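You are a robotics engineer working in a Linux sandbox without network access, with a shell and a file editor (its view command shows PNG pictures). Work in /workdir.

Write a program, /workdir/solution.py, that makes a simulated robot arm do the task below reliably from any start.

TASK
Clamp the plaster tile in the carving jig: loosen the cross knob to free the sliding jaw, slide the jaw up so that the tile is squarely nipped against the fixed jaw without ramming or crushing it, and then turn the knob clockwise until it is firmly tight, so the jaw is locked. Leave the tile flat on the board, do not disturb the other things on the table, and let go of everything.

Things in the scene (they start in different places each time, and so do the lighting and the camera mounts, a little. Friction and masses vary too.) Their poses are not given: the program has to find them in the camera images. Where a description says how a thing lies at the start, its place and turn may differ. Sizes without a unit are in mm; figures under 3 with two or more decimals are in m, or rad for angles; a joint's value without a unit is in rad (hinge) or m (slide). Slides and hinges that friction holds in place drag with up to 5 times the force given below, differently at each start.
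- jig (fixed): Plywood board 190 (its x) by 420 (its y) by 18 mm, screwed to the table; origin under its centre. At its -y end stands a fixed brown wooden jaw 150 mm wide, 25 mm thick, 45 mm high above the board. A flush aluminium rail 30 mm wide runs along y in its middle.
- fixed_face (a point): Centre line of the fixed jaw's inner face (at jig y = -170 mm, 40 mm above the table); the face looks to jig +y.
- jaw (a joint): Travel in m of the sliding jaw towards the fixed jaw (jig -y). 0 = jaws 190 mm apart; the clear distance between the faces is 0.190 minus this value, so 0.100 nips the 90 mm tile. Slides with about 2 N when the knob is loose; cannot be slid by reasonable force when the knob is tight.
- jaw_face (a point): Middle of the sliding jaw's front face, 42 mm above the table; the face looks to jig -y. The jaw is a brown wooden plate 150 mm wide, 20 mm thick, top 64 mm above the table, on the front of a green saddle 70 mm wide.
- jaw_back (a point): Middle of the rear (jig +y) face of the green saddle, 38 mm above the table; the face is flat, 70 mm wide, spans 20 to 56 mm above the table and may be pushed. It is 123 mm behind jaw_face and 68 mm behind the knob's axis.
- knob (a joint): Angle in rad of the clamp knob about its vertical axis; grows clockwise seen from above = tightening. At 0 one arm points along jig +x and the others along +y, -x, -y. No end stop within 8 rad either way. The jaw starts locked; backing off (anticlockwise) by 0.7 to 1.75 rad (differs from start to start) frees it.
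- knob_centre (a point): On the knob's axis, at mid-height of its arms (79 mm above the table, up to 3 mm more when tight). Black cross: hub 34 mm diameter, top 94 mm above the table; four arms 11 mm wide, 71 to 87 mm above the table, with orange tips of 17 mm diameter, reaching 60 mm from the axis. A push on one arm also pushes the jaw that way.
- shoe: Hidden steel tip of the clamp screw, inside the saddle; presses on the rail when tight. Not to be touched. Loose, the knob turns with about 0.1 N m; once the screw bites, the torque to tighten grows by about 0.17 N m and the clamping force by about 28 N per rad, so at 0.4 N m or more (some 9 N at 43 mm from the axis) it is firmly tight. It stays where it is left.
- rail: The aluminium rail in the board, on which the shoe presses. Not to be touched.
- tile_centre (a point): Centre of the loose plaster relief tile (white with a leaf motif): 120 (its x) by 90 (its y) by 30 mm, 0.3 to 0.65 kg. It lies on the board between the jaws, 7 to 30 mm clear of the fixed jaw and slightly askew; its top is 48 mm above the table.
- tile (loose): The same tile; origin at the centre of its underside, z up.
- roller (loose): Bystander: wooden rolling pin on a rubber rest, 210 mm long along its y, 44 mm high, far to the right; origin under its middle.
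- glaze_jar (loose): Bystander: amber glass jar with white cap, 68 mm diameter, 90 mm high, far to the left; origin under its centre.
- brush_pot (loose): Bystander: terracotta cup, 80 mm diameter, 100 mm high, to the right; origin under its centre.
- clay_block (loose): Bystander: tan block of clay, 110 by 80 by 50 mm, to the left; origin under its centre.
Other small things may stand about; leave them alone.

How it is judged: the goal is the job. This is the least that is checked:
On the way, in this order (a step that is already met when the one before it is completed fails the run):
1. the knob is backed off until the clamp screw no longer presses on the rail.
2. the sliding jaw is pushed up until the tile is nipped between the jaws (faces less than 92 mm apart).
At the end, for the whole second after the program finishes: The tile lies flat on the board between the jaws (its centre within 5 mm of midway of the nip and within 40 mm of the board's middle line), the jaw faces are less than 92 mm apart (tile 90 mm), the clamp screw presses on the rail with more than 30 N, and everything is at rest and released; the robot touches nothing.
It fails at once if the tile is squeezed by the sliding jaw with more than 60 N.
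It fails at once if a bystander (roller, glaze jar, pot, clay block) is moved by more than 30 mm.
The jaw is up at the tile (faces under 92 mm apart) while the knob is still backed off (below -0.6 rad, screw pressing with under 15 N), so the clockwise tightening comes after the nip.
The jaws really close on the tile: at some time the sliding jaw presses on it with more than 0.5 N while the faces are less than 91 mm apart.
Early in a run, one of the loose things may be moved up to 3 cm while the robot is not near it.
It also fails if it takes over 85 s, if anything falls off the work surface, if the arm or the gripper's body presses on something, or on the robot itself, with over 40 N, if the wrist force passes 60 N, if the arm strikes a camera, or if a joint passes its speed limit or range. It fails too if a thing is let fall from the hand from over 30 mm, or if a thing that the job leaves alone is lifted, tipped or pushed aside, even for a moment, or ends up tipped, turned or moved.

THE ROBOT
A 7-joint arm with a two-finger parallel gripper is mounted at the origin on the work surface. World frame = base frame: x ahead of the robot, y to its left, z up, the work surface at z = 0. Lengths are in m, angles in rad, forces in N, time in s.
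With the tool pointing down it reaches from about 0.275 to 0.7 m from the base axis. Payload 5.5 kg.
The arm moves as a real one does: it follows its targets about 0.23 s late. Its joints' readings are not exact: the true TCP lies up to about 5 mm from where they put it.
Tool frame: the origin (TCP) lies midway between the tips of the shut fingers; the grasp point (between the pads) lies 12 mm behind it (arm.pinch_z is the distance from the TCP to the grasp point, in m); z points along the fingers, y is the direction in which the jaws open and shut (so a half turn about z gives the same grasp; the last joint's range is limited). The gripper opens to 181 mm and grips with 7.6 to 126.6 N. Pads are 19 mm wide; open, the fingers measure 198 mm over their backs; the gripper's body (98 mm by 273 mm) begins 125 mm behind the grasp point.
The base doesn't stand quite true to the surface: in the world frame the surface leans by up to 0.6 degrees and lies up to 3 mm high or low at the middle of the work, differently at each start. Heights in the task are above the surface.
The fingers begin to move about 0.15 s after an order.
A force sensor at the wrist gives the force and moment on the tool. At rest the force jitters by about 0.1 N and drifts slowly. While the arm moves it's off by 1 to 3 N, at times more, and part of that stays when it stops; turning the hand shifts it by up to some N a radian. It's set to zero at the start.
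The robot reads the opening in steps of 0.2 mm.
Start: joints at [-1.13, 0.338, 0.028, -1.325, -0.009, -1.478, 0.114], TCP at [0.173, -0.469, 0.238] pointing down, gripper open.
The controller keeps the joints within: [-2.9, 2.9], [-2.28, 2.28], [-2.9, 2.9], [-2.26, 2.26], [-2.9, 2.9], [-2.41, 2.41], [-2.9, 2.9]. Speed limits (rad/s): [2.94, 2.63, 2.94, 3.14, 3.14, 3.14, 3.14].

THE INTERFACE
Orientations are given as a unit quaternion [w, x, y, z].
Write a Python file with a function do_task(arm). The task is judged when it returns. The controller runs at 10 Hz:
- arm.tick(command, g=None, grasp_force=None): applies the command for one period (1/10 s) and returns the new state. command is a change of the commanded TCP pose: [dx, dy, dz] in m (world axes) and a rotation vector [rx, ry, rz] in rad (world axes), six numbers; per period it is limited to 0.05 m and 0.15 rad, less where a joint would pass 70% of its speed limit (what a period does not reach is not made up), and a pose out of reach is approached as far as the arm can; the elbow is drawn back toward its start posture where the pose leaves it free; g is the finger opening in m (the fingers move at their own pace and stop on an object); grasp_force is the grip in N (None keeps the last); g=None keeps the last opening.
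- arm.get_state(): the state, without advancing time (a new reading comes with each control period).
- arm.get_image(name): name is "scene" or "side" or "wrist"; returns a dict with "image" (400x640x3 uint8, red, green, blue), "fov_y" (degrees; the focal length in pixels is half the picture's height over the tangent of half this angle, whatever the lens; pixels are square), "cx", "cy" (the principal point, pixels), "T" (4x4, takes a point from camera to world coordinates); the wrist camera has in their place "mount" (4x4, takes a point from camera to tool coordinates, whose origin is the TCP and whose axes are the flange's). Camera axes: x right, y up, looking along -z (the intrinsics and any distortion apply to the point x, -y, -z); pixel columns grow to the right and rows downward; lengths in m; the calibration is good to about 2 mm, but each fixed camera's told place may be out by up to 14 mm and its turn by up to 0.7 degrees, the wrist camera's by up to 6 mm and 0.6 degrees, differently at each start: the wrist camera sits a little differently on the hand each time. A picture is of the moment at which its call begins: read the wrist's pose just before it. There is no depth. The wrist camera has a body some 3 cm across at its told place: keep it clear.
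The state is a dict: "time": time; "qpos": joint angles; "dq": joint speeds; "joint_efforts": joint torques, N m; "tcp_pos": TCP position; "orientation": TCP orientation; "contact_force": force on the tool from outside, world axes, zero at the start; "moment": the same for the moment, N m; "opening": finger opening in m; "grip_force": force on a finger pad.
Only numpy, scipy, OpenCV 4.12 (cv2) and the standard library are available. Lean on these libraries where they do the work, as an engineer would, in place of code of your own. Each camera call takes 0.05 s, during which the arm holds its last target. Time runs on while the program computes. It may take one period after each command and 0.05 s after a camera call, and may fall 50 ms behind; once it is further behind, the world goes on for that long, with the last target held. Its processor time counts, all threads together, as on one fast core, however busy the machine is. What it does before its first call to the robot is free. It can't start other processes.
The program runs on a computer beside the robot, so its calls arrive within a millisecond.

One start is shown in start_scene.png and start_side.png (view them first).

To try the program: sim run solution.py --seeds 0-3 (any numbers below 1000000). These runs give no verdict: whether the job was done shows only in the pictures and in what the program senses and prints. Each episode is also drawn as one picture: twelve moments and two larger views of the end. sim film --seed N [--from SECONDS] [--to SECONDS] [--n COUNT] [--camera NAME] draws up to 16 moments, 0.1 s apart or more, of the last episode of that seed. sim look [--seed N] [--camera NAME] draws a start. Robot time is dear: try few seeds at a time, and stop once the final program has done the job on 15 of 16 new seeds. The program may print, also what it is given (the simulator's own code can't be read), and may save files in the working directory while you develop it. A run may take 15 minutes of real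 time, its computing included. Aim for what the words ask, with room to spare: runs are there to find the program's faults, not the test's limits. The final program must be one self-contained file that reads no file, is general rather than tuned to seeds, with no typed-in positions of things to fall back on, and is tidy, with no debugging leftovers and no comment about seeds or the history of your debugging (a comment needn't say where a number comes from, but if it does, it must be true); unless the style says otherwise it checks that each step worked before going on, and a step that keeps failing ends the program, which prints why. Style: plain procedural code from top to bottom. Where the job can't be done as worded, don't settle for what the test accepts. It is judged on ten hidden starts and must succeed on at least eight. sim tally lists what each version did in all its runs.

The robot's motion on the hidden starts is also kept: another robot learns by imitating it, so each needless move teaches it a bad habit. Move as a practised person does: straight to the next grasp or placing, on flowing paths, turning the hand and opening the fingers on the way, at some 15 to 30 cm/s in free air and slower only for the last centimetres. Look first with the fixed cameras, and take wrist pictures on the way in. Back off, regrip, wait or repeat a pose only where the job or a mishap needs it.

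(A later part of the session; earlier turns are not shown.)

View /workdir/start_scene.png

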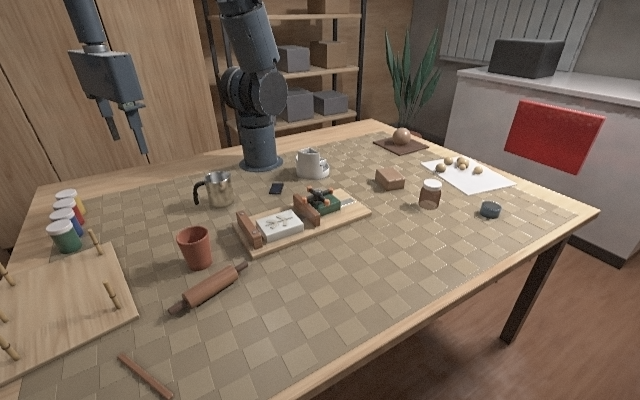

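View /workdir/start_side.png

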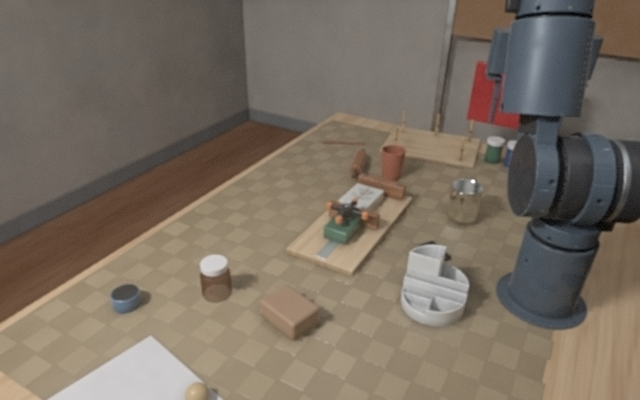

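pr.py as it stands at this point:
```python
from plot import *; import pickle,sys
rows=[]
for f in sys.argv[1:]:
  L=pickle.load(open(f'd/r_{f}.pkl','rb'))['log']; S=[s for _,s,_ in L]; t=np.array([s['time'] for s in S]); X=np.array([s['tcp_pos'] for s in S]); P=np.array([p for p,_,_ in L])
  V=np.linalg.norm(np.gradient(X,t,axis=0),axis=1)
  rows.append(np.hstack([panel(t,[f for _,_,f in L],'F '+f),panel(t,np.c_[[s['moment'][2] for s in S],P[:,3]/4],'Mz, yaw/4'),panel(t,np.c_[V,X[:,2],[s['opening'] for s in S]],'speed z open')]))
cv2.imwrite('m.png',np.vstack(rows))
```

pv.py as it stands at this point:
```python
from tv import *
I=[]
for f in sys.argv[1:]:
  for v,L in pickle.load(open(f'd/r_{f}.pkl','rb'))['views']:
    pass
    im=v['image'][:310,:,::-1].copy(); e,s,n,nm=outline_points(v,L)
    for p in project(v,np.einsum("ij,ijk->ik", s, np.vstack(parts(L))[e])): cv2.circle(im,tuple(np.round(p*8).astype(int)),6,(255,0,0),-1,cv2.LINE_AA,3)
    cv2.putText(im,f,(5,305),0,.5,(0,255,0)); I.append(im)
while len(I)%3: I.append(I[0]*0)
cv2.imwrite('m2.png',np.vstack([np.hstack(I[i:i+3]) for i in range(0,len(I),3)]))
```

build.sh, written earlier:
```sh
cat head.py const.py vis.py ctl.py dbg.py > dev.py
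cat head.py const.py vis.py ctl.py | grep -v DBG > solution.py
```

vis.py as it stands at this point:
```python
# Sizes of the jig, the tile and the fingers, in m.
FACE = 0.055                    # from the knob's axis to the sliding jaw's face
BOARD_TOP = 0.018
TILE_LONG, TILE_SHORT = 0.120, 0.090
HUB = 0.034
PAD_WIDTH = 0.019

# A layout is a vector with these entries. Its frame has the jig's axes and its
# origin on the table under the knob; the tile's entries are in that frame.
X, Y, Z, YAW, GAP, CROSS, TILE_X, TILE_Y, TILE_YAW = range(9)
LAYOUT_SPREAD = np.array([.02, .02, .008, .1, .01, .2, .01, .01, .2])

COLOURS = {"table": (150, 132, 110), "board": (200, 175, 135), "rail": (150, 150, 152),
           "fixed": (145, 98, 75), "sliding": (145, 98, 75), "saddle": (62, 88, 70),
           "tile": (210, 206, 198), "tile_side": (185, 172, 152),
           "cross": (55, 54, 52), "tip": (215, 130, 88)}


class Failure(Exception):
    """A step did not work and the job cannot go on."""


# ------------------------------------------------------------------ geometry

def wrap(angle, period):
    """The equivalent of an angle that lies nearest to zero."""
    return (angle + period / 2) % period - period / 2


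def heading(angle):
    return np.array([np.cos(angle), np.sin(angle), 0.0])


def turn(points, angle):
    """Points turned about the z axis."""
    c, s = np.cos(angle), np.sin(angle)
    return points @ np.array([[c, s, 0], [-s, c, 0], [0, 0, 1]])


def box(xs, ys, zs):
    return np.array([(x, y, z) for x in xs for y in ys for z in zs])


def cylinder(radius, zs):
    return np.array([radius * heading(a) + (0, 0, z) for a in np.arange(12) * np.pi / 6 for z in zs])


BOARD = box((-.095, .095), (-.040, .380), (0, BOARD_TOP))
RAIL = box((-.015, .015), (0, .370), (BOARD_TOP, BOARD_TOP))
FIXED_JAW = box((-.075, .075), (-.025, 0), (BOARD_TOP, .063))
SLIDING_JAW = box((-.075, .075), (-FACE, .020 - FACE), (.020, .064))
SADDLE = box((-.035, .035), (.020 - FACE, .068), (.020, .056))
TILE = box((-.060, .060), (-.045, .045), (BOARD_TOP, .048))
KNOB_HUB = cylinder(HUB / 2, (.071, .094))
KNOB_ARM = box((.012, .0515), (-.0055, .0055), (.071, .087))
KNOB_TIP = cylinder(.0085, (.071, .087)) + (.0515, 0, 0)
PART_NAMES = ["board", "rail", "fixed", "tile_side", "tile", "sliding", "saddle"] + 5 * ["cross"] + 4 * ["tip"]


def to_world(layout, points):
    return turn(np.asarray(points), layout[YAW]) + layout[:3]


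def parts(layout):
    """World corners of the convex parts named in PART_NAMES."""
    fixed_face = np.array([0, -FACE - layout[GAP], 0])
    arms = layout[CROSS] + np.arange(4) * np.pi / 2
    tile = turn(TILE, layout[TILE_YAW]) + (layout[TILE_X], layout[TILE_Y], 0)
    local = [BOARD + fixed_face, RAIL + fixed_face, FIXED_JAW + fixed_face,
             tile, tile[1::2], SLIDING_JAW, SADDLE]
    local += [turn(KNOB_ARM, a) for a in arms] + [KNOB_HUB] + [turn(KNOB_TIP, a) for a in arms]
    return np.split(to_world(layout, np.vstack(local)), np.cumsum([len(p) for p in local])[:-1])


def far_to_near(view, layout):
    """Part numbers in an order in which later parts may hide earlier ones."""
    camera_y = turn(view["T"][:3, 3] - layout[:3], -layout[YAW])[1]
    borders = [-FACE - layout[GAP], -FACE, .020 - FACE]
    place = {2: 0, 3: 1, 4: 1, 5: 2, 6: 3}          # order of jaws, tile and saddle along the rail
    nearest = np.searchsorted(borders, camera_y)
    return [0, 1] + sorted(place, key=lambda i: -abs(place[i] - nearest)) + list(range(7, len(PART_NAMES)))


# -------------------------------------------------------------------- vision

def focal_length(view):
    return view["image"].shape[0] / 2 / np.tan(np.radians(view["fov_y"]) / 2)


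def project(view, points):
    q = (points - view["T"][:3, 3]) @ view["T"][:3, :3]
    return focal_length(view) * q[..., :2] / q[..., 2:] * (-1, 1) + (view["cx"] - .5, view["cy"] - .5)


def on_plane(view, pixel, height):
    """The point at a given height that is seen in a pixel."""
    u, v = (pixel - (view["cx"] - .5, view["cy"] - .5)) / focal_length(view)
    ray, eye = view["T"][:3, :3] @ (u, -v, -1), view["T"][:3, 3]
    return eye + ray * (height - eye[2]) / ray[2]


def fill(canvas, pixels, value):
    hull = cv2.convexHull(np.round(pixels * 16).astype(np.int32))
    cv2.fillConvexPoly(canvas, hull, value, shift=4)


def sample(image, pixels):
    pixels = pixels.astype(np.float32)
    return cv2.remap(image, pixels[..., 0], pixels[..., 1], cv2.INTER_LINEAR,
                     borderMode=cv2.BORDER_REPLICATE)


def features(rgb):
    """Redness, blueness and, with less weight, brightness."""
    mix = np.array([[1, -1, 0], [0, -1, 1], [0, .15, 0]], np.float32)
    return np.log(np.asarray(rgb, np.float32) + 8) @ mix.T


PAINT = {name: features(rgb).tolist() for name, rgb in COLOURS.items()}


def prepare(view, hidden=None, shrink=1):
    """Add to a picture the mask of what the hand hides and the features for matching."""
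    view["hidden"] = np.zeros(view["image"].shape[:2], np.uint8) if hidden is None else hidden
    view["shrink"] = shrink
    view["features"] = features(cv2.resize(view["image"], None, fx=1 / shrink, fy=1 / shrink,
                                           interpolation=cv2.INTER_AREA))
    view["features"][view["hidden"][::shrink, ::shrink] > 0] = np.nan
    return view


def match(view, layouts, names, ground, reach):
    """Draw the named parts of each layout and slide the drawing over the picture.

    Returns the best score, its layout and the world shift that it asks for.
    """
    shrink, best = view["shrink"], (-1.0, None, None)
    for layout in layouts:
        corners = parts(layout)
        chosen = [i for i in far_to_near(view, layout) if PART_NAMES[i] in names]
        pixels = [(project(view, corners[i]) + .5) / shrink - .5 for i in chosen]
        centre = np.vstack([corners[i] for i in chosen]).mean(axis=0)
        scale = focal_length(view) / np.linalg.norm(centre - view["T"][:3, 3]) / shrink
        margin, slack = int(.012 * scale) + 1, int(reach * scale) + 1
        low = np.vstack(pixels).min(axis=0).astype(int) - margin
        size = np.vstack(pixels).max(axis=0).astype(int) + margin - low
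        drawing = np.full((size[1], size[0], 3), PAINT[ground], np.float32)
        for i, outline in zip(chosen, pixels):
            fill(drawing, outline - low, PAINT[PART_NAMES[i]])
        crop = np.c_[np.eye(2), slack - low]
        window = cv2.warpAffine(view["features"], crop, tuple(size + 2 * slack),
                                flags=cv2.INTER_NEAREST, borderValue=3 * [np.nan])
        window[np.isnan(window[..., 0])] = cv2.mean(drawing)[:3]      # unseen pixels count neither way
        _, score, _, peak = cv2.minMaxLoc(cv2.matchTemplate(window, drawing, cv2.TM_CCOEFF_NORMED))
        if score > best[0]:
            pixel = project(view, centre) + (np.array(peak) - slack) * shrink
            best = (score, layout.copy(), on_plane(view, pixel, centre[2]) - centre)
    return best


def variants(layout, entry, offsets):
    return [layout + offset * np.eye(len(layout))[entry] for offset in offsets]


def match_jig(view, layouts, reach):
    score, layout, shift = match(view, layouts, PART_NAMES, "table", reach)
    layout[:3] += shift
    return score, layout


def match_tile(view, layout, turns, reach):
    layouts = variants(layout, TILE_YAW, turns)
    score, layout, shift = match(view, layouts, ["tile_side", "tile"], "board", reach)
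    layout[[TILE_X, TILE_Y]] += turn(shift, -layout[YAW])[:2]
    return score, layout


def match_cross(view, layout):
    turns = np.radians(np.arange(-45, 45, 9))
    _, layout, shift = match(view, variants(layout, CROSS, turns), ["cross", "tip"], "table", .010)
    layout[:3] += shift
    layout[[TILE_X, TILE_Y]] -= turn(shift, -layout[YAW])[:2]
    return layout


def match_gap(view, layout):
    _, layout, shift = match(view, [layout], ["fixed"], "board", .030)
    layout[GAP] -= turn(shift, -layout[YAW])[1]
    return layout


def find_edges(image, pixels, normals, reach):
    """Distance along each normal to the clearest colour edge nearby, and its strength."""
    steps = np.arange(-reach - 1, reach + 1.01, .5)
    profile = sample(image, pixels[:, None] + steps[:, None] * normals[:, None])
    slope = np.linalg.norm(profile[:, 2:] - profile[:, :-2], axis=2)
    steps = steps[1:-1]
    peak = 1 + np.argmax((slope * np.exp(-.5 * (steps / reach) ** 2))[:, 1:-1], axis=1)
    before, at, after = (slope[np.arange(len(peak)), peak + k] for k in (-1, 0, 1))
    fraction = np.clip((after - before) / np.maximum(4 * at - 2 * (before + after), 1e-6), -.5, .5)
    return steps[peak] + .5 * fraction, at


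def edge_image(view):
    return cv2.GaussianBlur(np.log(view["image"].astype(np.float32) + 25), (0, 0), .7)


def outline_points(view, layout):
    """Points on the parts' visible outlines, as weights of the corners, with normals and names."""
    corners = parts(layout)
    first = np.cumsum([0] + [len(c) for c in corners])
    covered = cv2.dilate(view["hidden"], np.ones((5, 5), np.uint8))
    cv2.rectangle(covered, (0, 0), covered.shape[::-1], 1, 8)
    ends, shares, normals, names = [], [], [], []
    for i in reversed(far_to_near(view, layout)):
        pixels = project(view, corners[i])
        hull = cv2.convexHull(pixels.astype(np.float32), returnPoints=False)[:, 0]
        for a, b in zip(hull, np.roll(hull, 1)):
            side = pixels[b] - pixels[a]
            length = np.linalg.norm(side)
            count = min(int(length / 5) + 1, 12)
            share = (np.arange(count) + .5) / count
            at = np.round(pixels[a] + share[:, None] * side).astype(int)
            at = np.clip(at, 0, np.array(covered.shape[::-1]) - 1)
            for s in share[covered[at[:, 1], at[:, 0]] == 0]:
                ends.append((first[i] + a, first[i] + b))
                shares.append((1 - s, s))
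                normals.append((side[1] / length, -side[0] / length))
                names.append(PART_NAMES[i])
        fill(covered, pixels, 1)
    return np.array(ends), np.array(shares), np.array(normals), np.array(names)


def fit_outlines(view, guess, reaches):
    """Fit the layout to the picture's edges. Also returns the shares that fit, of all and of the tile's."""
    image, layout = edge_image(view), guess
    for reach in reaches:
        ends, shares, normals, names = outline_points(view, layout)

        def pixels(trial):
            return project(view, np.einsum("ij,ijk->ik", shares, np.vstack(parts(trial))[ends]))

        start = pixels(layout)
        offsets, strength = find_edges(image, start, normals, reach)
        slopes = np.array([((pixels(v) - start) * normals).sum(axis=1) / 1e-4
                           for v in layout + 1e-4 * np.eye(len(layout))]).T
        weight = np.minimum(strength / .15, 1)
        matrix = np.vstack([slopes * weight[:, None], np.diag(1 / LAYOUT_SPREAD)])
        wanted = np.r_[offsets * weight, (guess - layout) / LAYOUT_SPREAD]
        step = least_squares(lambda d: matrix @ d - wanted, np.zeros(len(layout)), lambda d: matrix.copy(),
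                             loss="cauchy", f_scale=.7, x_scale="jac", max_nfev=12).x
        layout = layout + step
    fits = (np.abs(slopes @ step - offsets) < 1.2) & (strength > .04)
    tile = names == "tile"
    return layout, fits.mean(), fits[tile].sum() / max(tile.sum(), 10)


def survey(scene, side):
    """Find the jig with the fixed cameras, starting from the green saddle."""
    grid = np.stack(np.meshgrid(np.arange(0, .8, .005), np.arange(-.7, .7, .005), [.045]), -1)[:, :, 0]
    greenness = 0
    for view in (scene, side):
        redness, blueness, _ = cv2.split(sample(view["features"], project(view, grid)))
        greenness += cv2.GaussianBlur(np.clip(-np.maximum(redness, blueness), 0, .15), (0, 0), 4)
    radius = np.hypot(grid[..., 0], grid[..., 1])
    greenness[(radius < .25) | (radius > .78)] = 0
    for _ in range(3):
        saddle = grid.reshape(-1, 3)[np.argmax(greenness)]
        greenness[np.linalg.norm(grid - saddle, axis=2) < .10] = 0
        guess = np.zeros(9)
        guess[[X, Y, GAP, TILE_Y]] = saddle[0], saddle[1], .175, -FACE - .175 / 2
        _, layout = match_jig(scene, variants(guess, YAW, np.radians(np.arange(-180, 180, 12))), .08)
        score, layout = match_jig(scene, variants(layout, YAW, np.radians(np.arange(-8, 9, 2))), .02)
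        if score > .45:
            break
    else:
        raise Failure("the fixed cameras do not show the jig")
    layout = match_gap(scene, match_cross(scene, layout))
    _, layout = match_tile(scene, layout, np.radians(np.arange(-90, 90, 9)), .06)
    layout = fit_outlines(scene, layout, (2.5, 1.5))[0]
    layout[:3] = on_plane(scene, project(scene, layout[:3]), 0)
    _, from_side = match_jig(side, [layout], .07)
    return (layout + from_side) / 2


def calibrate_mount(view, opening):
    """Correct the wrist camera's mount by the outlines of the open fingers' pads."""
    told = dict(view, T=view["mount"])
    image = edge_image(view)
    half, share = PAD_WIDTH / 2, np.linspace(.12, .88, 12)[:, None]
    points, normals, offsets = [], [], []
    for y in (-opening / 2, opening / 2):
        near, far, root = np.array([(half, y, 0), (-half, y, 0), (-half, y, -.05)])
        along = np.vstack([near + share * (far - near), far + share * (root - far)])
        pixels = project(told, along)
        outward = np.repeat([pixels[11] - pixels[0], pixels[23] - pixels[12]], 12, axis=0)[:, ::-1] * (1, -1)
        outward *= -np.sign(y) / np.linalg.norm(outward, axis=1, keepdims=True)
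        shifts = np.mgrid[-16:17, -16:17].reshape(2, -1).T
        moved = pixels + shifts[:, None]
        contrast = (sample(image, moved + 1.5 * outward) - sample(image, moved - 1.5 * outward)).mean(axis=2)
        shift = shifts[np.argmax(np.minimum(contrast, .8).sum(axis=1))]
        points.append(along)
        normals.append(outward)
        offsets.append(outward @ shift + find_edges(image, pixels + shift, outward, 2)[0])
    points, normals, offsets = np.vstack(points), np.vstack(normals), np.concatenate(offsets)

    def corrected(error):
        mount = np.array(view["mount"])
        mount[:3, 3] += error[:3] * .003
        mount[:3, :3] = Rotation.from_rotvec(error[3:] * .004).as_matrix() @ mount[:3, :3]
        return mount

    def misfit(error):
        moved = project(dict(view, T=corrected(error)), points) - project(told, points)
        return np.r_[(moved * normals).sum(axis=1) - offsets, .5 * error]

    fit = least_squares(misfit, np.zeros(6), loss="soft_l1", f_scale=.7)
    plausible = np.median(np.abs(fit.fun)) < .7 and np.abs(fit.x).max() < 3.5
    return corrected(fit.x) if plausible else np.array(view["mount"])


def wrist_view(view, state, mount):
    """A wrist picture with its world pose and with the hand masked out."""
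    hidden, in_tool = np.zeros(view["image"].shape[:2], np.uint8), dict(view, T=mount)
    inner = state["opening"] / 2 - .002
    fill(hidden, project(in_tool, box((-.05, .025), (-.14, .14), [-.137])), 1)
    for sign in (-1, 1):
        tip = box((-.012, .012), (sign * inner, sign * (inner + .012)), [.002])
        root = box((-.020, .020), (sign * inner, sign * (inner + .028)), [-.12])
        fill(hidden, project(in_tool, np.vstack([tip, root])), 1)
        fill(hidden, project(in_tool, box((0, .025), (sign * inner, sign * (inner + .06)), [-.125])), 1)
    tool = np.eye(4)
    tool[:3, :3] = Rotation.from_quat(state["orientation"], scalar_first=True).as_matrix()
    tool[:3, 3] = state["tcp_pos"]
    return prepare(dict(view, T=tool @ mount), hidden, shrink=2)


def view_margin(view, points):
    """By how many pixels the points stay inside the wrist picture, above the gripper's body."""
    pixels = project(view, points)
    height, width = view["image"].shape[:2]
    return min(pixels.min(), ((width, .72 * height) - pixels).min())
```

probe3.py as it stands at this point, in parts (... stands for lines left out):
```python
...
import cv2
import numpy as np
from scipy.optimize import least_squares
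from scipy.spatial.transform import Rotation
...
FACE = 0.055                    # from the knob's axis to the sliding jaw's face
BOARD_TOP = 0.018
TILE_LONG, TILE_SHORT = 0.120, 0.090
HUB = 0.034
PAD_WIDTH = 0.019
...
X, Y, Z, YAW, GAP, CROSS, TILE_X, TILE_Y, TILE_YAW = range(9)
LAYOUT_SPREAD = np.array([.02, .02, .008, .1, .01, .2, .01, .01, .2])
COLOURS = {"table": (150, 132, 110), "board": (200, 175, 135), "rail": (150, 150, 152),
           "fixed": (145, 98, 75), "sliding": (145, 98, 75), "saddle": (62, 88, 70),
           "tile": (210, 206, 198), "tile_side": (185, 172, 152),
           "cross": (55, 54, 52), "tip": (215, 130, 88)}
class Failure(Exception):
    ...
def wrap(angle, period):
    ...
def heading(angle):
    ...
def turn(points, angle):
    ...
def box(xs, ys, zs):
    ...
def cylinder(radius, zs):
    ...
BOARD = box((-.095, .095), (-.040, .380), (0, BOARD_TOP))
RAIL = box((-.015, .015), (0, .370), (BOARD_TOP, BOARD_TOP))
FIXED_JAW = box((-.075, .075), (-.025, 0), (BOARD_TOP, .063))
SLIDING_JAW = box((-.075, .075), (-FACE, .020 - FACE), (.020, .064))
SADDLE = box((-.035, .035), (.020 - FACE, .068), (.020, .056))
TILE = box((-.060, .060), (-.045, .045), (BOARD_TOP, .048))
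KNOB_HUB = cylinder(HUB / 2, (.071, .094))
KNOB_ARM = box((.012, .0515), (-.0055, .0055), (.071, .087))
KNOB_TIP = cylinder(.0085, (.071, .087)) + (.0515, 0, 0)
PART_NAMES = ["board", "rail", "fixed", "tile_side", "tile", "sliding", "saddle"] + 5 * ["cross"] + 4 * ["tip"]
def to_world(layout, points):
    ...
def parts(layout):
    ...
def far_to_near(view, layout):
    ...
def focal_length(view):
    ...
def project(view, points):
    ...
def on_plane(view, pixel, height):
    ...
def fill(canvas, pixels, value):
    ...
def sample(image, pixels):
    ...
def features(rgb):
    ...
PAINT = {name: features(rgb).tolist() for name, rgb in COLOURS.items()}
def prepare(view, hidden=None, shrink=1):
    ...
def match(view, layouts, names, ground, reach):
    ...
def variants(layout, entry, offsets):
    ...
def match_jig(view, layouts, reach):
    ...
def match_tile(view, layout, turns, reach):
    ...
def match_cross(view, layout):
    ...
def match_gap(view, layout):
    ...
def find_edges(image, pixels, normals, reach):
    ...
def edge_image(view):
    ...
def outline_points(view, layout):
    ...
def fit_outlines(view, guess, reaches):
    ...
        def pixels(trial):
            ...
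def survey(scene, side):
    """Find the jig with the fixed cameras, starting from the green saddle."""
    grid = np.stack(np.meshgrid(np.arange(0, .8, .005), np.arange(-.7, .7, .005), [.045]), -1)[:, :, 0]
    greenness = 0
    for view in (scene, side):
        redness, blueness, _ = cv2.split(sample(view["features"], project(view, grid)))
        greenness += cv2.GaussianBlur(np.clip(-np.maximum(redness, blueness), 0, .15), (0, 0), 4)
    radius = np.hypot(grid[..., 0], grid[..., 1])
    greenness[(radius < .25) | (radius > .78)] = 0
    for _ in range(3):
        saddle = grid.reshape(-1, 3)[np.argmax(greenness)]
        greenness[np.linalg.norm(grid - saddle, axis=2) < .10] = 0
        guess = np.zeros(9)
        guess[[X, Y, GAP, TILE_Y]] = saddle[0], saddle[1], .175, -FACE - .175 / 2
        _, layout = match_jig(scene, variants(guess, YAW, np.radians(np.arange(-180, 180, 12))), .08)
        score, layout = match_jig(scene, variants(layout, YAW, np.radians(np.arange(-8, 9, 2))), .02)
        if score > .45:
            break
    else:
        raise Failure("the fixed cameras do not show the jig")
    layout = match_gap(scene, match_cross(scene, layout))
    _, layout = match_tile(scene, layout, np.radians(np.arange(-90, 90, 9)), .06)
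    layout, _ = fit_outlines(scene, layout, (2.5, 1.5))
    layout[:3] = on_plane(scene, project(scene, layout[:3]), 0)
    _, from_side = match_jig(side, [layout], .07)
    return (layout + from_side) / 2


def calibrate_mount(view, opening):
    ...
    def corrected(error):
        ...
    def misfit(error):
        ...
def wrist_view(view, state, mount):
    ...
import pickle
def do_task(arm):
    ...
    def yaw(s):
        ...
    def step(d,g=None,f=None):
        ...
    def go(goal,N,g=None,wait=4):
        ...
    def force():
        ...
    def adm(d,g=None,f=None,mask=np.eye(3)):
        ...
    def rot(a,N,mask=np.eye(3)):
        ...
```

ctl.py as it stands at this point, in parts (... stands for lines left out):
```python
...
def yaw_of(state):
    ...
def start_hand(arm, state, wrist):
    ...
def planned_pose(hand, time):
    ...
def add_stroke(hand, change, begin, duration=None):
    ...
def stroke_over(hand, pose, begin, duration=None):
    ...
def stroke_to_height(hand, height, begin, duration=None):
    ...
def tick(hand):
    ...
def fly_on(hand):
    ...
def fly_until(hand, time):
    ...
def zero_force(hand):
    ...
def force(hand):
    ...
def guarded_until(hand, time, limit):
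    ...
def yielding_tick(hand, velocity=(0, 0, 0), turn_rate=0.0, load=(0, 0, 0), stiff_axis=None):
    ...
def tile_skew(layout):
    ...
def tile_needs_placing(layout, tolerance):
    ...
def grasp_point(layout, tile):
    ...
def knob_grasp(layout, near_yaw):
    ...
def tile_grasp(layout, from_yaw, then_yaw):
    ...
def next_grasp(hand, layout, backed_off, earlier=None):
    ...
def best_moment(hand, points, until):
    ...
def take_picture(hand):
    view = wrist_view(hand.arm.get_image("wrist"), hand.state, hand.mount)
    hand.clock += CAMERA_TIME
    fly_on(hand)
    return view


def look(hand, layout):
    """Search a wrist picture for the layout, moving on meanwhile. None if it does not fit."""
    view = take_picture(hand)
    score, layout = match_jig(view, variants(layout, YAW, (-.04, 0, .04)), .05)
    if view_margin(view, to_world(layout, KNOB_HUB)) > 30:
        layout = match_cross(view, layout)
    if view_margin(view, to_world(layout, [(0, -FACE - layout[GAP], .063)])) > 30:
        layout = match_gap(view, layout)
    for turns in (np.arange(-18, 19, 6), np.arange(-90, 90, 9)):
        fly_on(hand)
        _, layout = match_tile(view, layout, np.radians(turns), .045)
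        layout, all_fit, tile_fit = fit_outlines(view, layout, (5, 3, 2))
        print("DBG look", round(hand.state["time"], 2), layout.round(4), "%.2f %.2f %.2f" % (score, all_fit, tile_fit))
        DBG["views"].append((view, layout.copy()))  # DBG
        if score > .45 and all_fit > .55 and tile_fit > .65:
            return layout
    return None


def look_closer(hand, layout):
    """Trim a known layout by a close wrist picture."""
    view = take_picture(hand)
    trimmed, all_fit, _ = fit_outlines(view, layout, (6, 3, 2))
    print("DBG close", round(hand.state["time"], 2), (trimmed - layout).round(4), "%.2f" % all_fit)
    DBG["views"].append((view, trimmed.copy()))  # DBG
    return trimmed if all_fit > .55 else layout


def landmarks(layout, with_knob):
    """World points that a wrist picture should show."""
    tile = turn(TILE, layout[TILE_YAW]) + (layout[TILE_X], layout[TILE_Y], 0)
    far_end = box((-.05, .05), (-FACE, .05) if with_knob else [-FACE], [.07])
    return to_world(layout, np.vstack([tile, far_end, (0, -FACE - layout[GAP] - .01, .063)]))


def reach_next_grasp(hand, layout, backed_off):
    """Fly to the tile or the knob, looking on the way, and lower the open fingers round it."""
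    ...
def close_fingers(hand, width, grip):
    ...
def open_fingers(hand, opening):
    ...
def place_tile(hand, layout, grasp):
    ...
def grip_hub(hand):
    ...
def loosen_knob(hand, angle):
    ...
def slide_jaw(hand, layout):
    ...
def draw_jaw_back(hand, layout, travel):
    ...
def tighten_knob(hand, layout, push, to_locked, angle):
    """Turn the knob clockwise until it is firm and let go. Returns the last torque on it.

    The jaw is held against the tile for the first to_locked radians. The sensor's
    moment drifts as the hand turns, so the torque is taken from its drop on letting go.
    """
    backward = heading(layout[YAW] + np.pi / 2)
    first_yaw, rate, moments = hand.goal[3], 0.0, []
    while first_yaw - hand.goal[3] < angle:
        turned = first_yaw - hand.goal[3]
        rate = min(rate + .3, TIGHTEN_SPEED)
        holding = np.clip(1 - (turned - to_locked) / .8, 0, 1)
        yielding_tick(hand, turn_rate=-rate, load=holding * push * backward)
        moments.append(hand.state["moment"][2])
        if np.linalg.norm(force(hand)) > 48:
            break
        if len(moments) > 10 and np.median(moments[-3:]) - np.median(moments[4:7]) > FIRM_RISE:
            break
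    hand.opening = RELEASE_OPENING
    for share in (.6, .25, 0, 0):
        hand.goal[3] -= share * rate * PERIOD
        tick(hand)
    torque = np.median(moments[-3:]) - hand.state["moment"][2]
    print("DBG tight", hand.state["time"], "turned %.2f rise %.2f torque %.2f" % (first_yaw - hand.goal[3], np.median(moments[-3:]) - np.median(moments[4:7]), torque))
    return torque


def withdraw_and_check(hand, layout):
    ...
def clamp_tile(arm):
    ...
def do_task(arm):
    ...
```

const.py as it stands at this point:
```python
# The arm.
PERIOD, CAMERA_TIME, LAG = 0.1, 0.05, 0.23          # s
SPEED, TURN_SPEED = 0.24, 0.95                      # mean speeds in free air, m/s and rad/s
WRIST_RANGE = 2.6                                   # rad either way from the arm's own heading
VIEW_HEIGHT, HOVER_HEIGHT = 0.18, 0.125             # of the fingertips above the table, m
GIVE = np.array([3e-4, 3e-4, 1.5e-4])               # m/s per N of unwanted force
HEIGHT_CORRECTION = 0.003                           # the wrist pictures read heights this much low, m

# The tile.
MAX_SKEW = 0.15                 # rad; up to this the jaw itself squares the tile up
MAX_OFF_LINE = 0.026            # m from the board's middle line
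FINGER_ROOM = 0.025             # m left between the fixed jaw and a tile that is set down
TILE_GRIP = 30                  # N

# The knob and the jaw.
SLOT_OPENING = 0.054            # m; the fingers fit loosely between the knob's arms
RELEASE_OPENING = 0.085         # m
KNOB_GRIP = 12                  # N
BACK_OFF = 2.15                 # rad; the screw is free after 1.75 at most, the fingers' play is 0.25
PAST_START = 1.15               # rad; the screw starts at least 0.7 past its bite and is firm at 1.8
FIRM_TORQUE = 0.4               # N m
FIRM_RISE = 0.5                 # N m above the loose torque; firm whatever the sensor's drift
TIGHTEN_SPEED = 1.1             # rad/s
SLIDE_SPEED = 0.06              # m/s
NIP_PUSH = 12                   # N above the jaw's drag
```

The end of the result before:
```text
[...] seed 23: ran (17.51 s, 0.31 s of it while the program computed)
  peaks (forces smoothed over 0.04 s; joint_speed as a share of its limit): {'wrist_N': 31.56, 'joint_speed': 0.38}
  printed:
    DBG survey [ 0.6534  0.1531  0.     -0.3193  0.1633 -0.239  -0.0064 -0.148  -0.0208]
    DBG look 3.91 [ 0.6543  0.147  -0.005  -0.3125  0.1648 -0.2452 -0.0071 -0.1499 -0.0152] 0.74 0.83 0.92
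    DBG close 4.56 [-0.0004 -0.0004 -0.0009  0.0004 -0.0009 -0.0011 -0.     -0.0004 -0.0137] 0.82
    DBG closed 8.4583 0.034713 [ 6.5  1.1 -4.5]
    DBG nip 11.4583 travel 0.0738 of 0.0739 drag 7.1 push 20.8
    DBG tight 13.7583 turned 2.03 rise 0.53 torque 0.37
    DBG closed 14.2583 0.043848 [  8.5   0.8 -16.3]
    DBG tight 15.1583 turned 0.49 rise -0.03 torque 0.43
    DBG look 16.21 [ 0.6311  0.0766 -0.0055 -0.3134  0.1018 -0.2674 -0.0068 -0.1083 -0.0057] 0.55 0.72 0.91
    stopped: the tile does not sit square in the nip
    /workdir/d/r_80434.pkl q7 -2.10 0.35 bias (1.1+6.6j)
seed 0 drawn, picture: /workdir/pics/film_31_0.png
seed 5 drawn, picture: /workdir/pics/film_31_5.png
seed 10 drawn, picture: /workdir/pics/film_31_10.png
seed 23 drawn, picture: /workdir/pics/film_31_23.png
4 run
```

```bash
cd /workdir; python3 pr.py 8222 23126 41754 80434; python3 pv.py 23126 80434
```

View /workdir/m.png

View /workdir/m2.png

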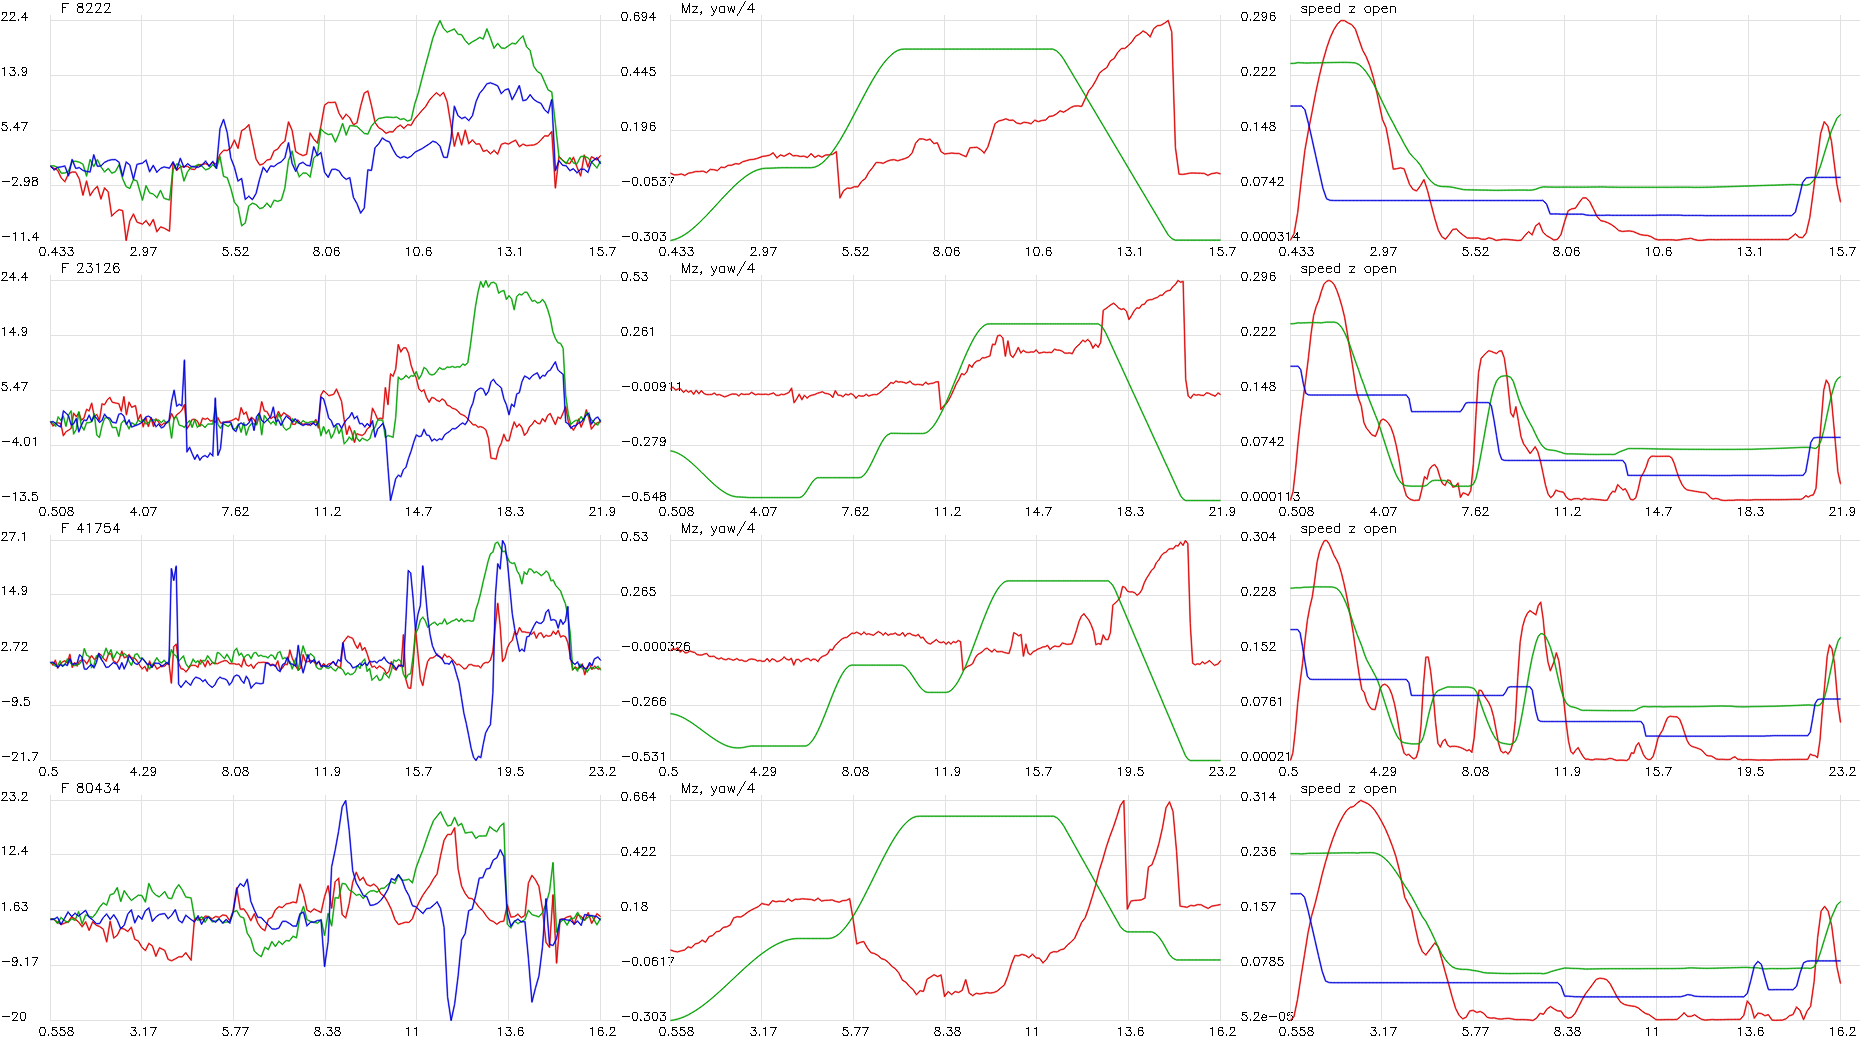

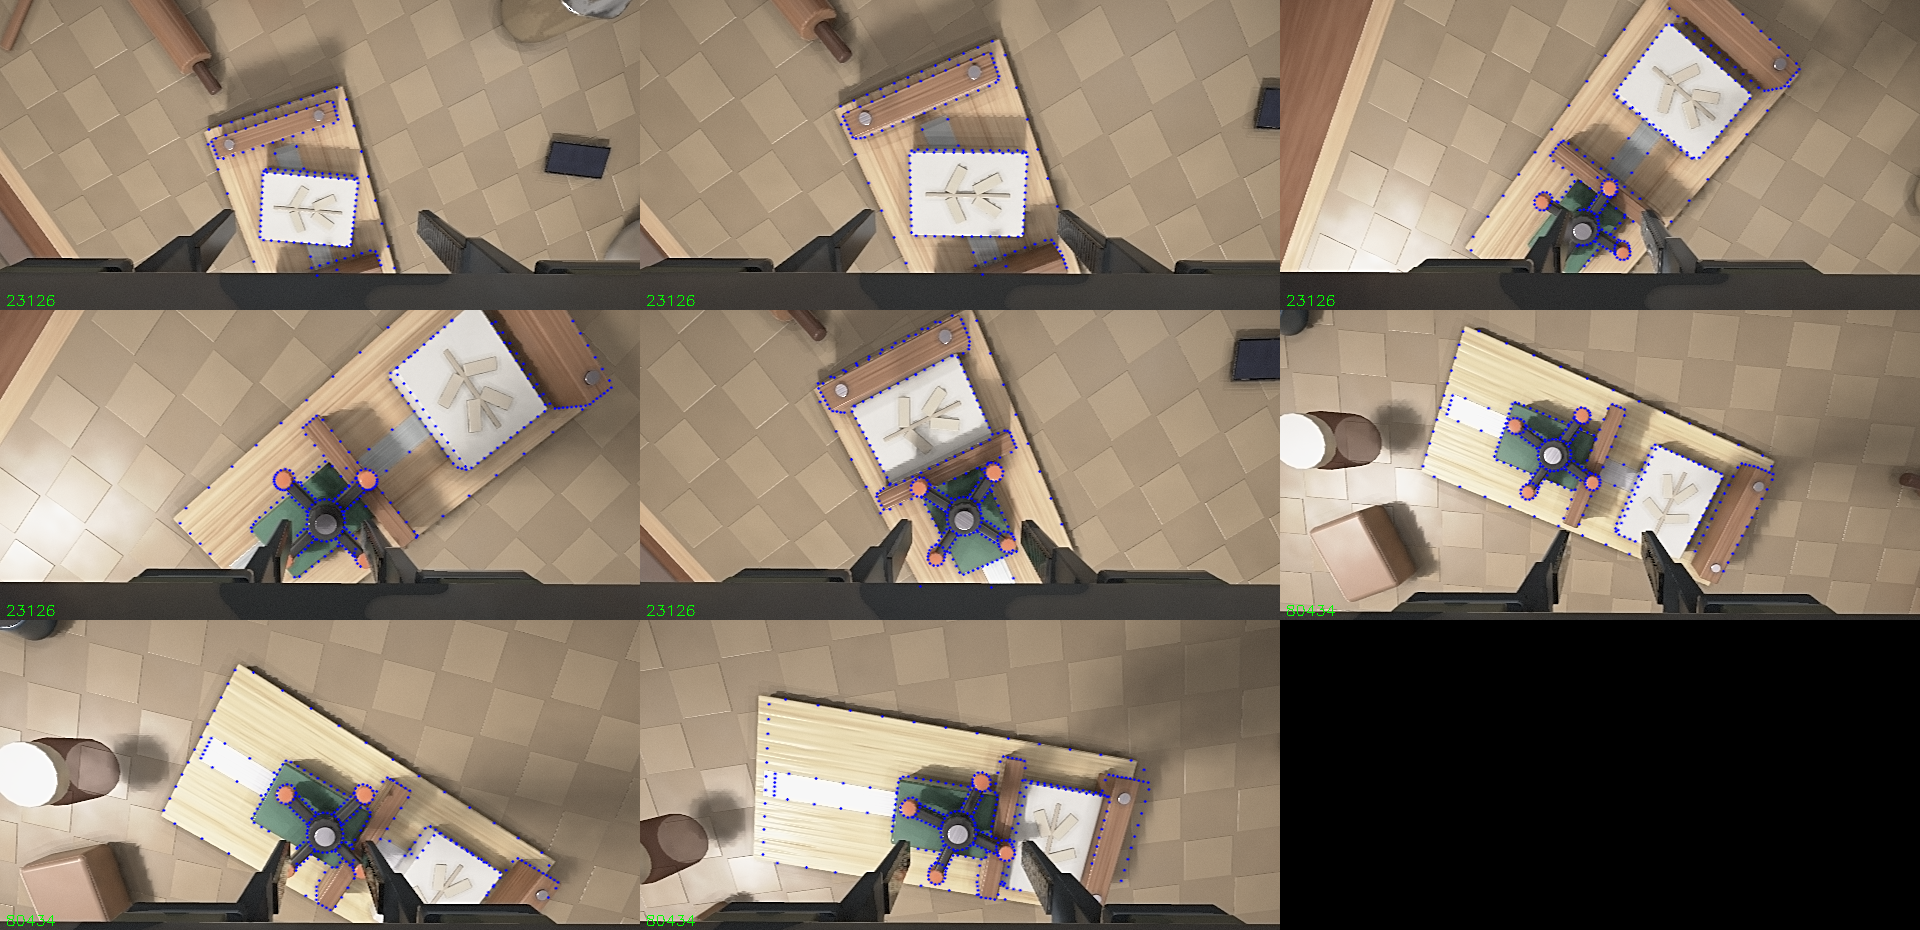

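```bash
cd /workdir; python3 - <<'E'
s=open('vis.py').read()
s=s.replace('''    tile = names == "tile"
    return layout, fits.mean(), fits[tile].sum() / max(tile.sum(), 10)''','''    tile, fixed = (fits[names == name].sum() / max((names == name).sum(), 10) for name in ("tile", "fixed"))
    return layout, SimpleNamespace(whole=fits.mean(), tile=tile, fixed=fixed)''')
s=s.replace("Also returns the shares that fit, of all and of the tile's.","Also returns what share of the outlines fits.")
s=s.replace("layout = fit_outlines(scene, layout, (2.5, 1.5))[0]","layout, _ = fit_outlines(scene, layout, (2.5, 1.5))")
s=s.replace('''    score, layout, shift = match(view, layouts, ["tile_side"''','''    _, layout, shift = match(view, layouts, ["tile_side"''').replace('''[:2]
    return score, layout''','''[:2]
    return layout''').replace("_, layout = match_tile(","layout = match_tile(")
open('vis.py','w').write(s)
s=open('ctl.py').read()
a=s.index('def look('); b=s.index('def landmarks')
s=s[:a]+'''def look(hand, layout):
    """Search a wrist picture for the layout, moving on meanwhile. None if it does not fit."""
    view = take_picture(hand)
    _, layout = match_jig(view, variants(layout, YAW, (-.04, 0, .04)), .05)
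    if view_margin(view, to_world(layout, KNOB_HUB)) > 30:
        layout = match_cross(view, layout)
    fly_on(hand)
    layout = match_tile(view, layout, np.radians(np.arange(-18, 19, 6)), .045)
    layout, fit = fit_outlines(view, layout, (5, 3, 2))
    print("DBG look", round(hand.state["time"], 2), layout.round(4), np.round(list(vars(fit).values()), 2))
    if fit.tile < .7 or fit.fixed < .5:
        fly_on(hand)
        wider = match_tile(view, match_gap(view, layout), np.radians(np.arange(-90, 90, 9)), .06)
        fly_on(hand)
        wider, wider_fit = fit_outlines(view, wider, (5, 3, 2))
        print("DBG WIDER", wider.round(4), np.round(list(vars(wider_fit).values()), 2))
        if wider_fit.tile + wider_fit.fixed > fit.tile + fit.fixed:
            layout, fit = wider, wider_fit
    DBG["views"].append((view, layout.copy()))  # DBG
    return layout if fit.whole > .55 and fit.tile > .55 else None


def look_closer(hand, layout):
    """Trim a known layout by a close wrist picture."""
    view = take_picture(hand)
    trimmed, fit = fit_outlines(view, layout, (6, 3, 2))
    print("DBG close", round(hand.state["time"], 2), (trimmed - layout).round(4), "%.2f" % fit.whole)
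    DBG["views"].append((view, trimmed.copy()))  # DBG
    return trimmed if fit.whole > .55 else layout


'''+s[b:]
s=s.replace('''        if len(moments) > 10 and np.median(moments[-3:]) - np.median(moments[4:7]) > FIRM_RISE:
            break
''','')
s=s.replace('''"turned %.2f rise %.2f torque %.2f" % (first_yaw - hand.goal[3], np.median(moments[-3:]) - np.median(moments[4:7]), torque)''','''"turned %.2f torque %.2f" % (first_yaw - hand.goal[3], torque)''')
s=s.replace('"""Turn the knob clockwise until it is firm and let go.','"""Turn the knob clockwise by an angle and let go.')
open('ctl.py','w').write(s)
s=open('const.py').read()
s=''.join(l for l in s.splitlines(True) if 'FIRM_RISE' not in l)
open('const.py','w').write(s)
E
sh build.sh; sed 's/^MAX_SKEW = 0.15/MAX_SKEW = 0.45/' dev.py > dev_skew.py; sim run dev_skew.py --seeds 5,33,45
```

```text
seed 5: ran (20.33 s, 0.13 s of it while the program computed)
  peaks (forces smoothed over 0.04 s; joint_speed as a share of its limit): {'wrist_N': 37.22, 'joint_speed': 0.37}
  printed:
    DBG survey [ 0.6481 -0.0078  0.     -0.1646  0.188   0.0847 -0.0034 -0.1481 -0.3894]
    DBG look 3.53 [ 0.6466 -0.0103 -0.0096 -0.1735  0.1874  0.0836 -0.0066 -0.1479 -0.3885] [0.78 0.79 0.93]
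    DBG close 4.18 [-0.0003 -0.     -0.0017 -0.      0.0019  0.0043 -0.0002 -0.0009 -0.0027] 0.77
    DBG closed 8.0833 0.033901 [  6.1  -6.2 -13.5]
    DBG nip 14.2833 travel 0.1001 of 0.0993 drag 4.3 push 17.4
    DBG tight 17.8833 turned 3.46 torque 0.56
    DBG look 18.93 [ 0.6317 -0.1068 -0.0111 -0.1764  0.0899 -1.0175 -0.0049 -0.0996  0.0017] [0.77 0.94 0.72]
    tile clamped; knob tightened to 0.56 N m
    /workdir/d/r_23126.pkl q7 -1.32 2.06 bias (-0.9-1.9j)
seed 33: ran (18.77 s, 0.27 s of it while the program computed)
  peaks (forces smoothed over 0.04 s; joint_speed as a share of its limit): {'wrist_N': 33.02, 'joint_speed': 0.38}
  printed:
    DBG survey [ 0.6407  0.1428  0.     -0.2106  0.1662  0.1499  0.007  -0.1266  0.26  ]
    DBG look 3.77 [ 0.6497  0.134  -0.0092 -0.2043  0.1669  0.1047  0.0073 -0.1279  0.2767] [0.83 0.85 0.87]
    DBG close 4.42 [-0.0009 -0.0023 -0.0021  0.0021 -0.0011 -0.0074 -0.0011 -0.0012 -0.0215] 0.83
    DBG closed 8.4167 0.033901 [2.2 2.1 4.1]
    DBG nip 12.8167 travel 0.0762 of 0.0758 drag 5.6 push 17.8
    DBG tight 16.4167 turned 3.46 torque 0.54
    DBG look 17.47 [ 0.6334  0.0585 -0.0088 -0.2025  0.0905 -0.9943  0.0061 -0.1     0.0029] [0.82 1.   0.82]
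    tile clamped; knob tightened to 0.54 N m
    /workdir/d/r_5866.pkl q7 -2.60 0.76 bias (-1.5-1j)
seed 45: ran (18.84 s, 0.34 s of it while the program computed)
  peaks (forces smoothed over 0.04 s; joint_speed as a share of its limit): {'wrist_N': 32.82, 'joint_speed': 0.37}
  printed:
    DBG survey [ 0.616  -0.0081  0.      0.252   0.1719 -0.1659 -0.007  -0.1361 -0.3142]
    DBG look 2.74 [ 0.6236 -0.018  -0.0109  0.246   0.1727 -0.2003 -0.0085 -0.1358 -0.3065] [0.77 0.88 0.9 ]
    DBG close 3.79 [-0.0025 -0.0024  0.0039  0.0003  0.0003  0.007  -0.0003  0.0002  0.0032] 0.84
    DBG closed 7.7917 0.033901 [ 5.  -2.8  6.9]
    DBG nip 12.8917 travel 0.0825 of 0.0829 drag 5.7 push 18.8
    DBG tight 16.4917 turned 3.46 torque 0.64
    DBG look 17.54 [ 0.6423 -0.0975 -0.007   0.2447  0.0902 -1.2918 -0.0073 -0.0998  0.0038] [0.74 1.   0.55]
    tile clamped; knob tightened to 0.64 N m
    /workdir/d/r_75482.pkl q7 -1.42 1.95 bias (1.2+3.5j)
seed 5 drawn, picture: /workdir/pics/film_34_5.png
seed 33 drawn, picture: /workdir/pics/film_34_33.png
seed 45 drawn, picture: /workdir/pics/film_34_45.png
3 run
```

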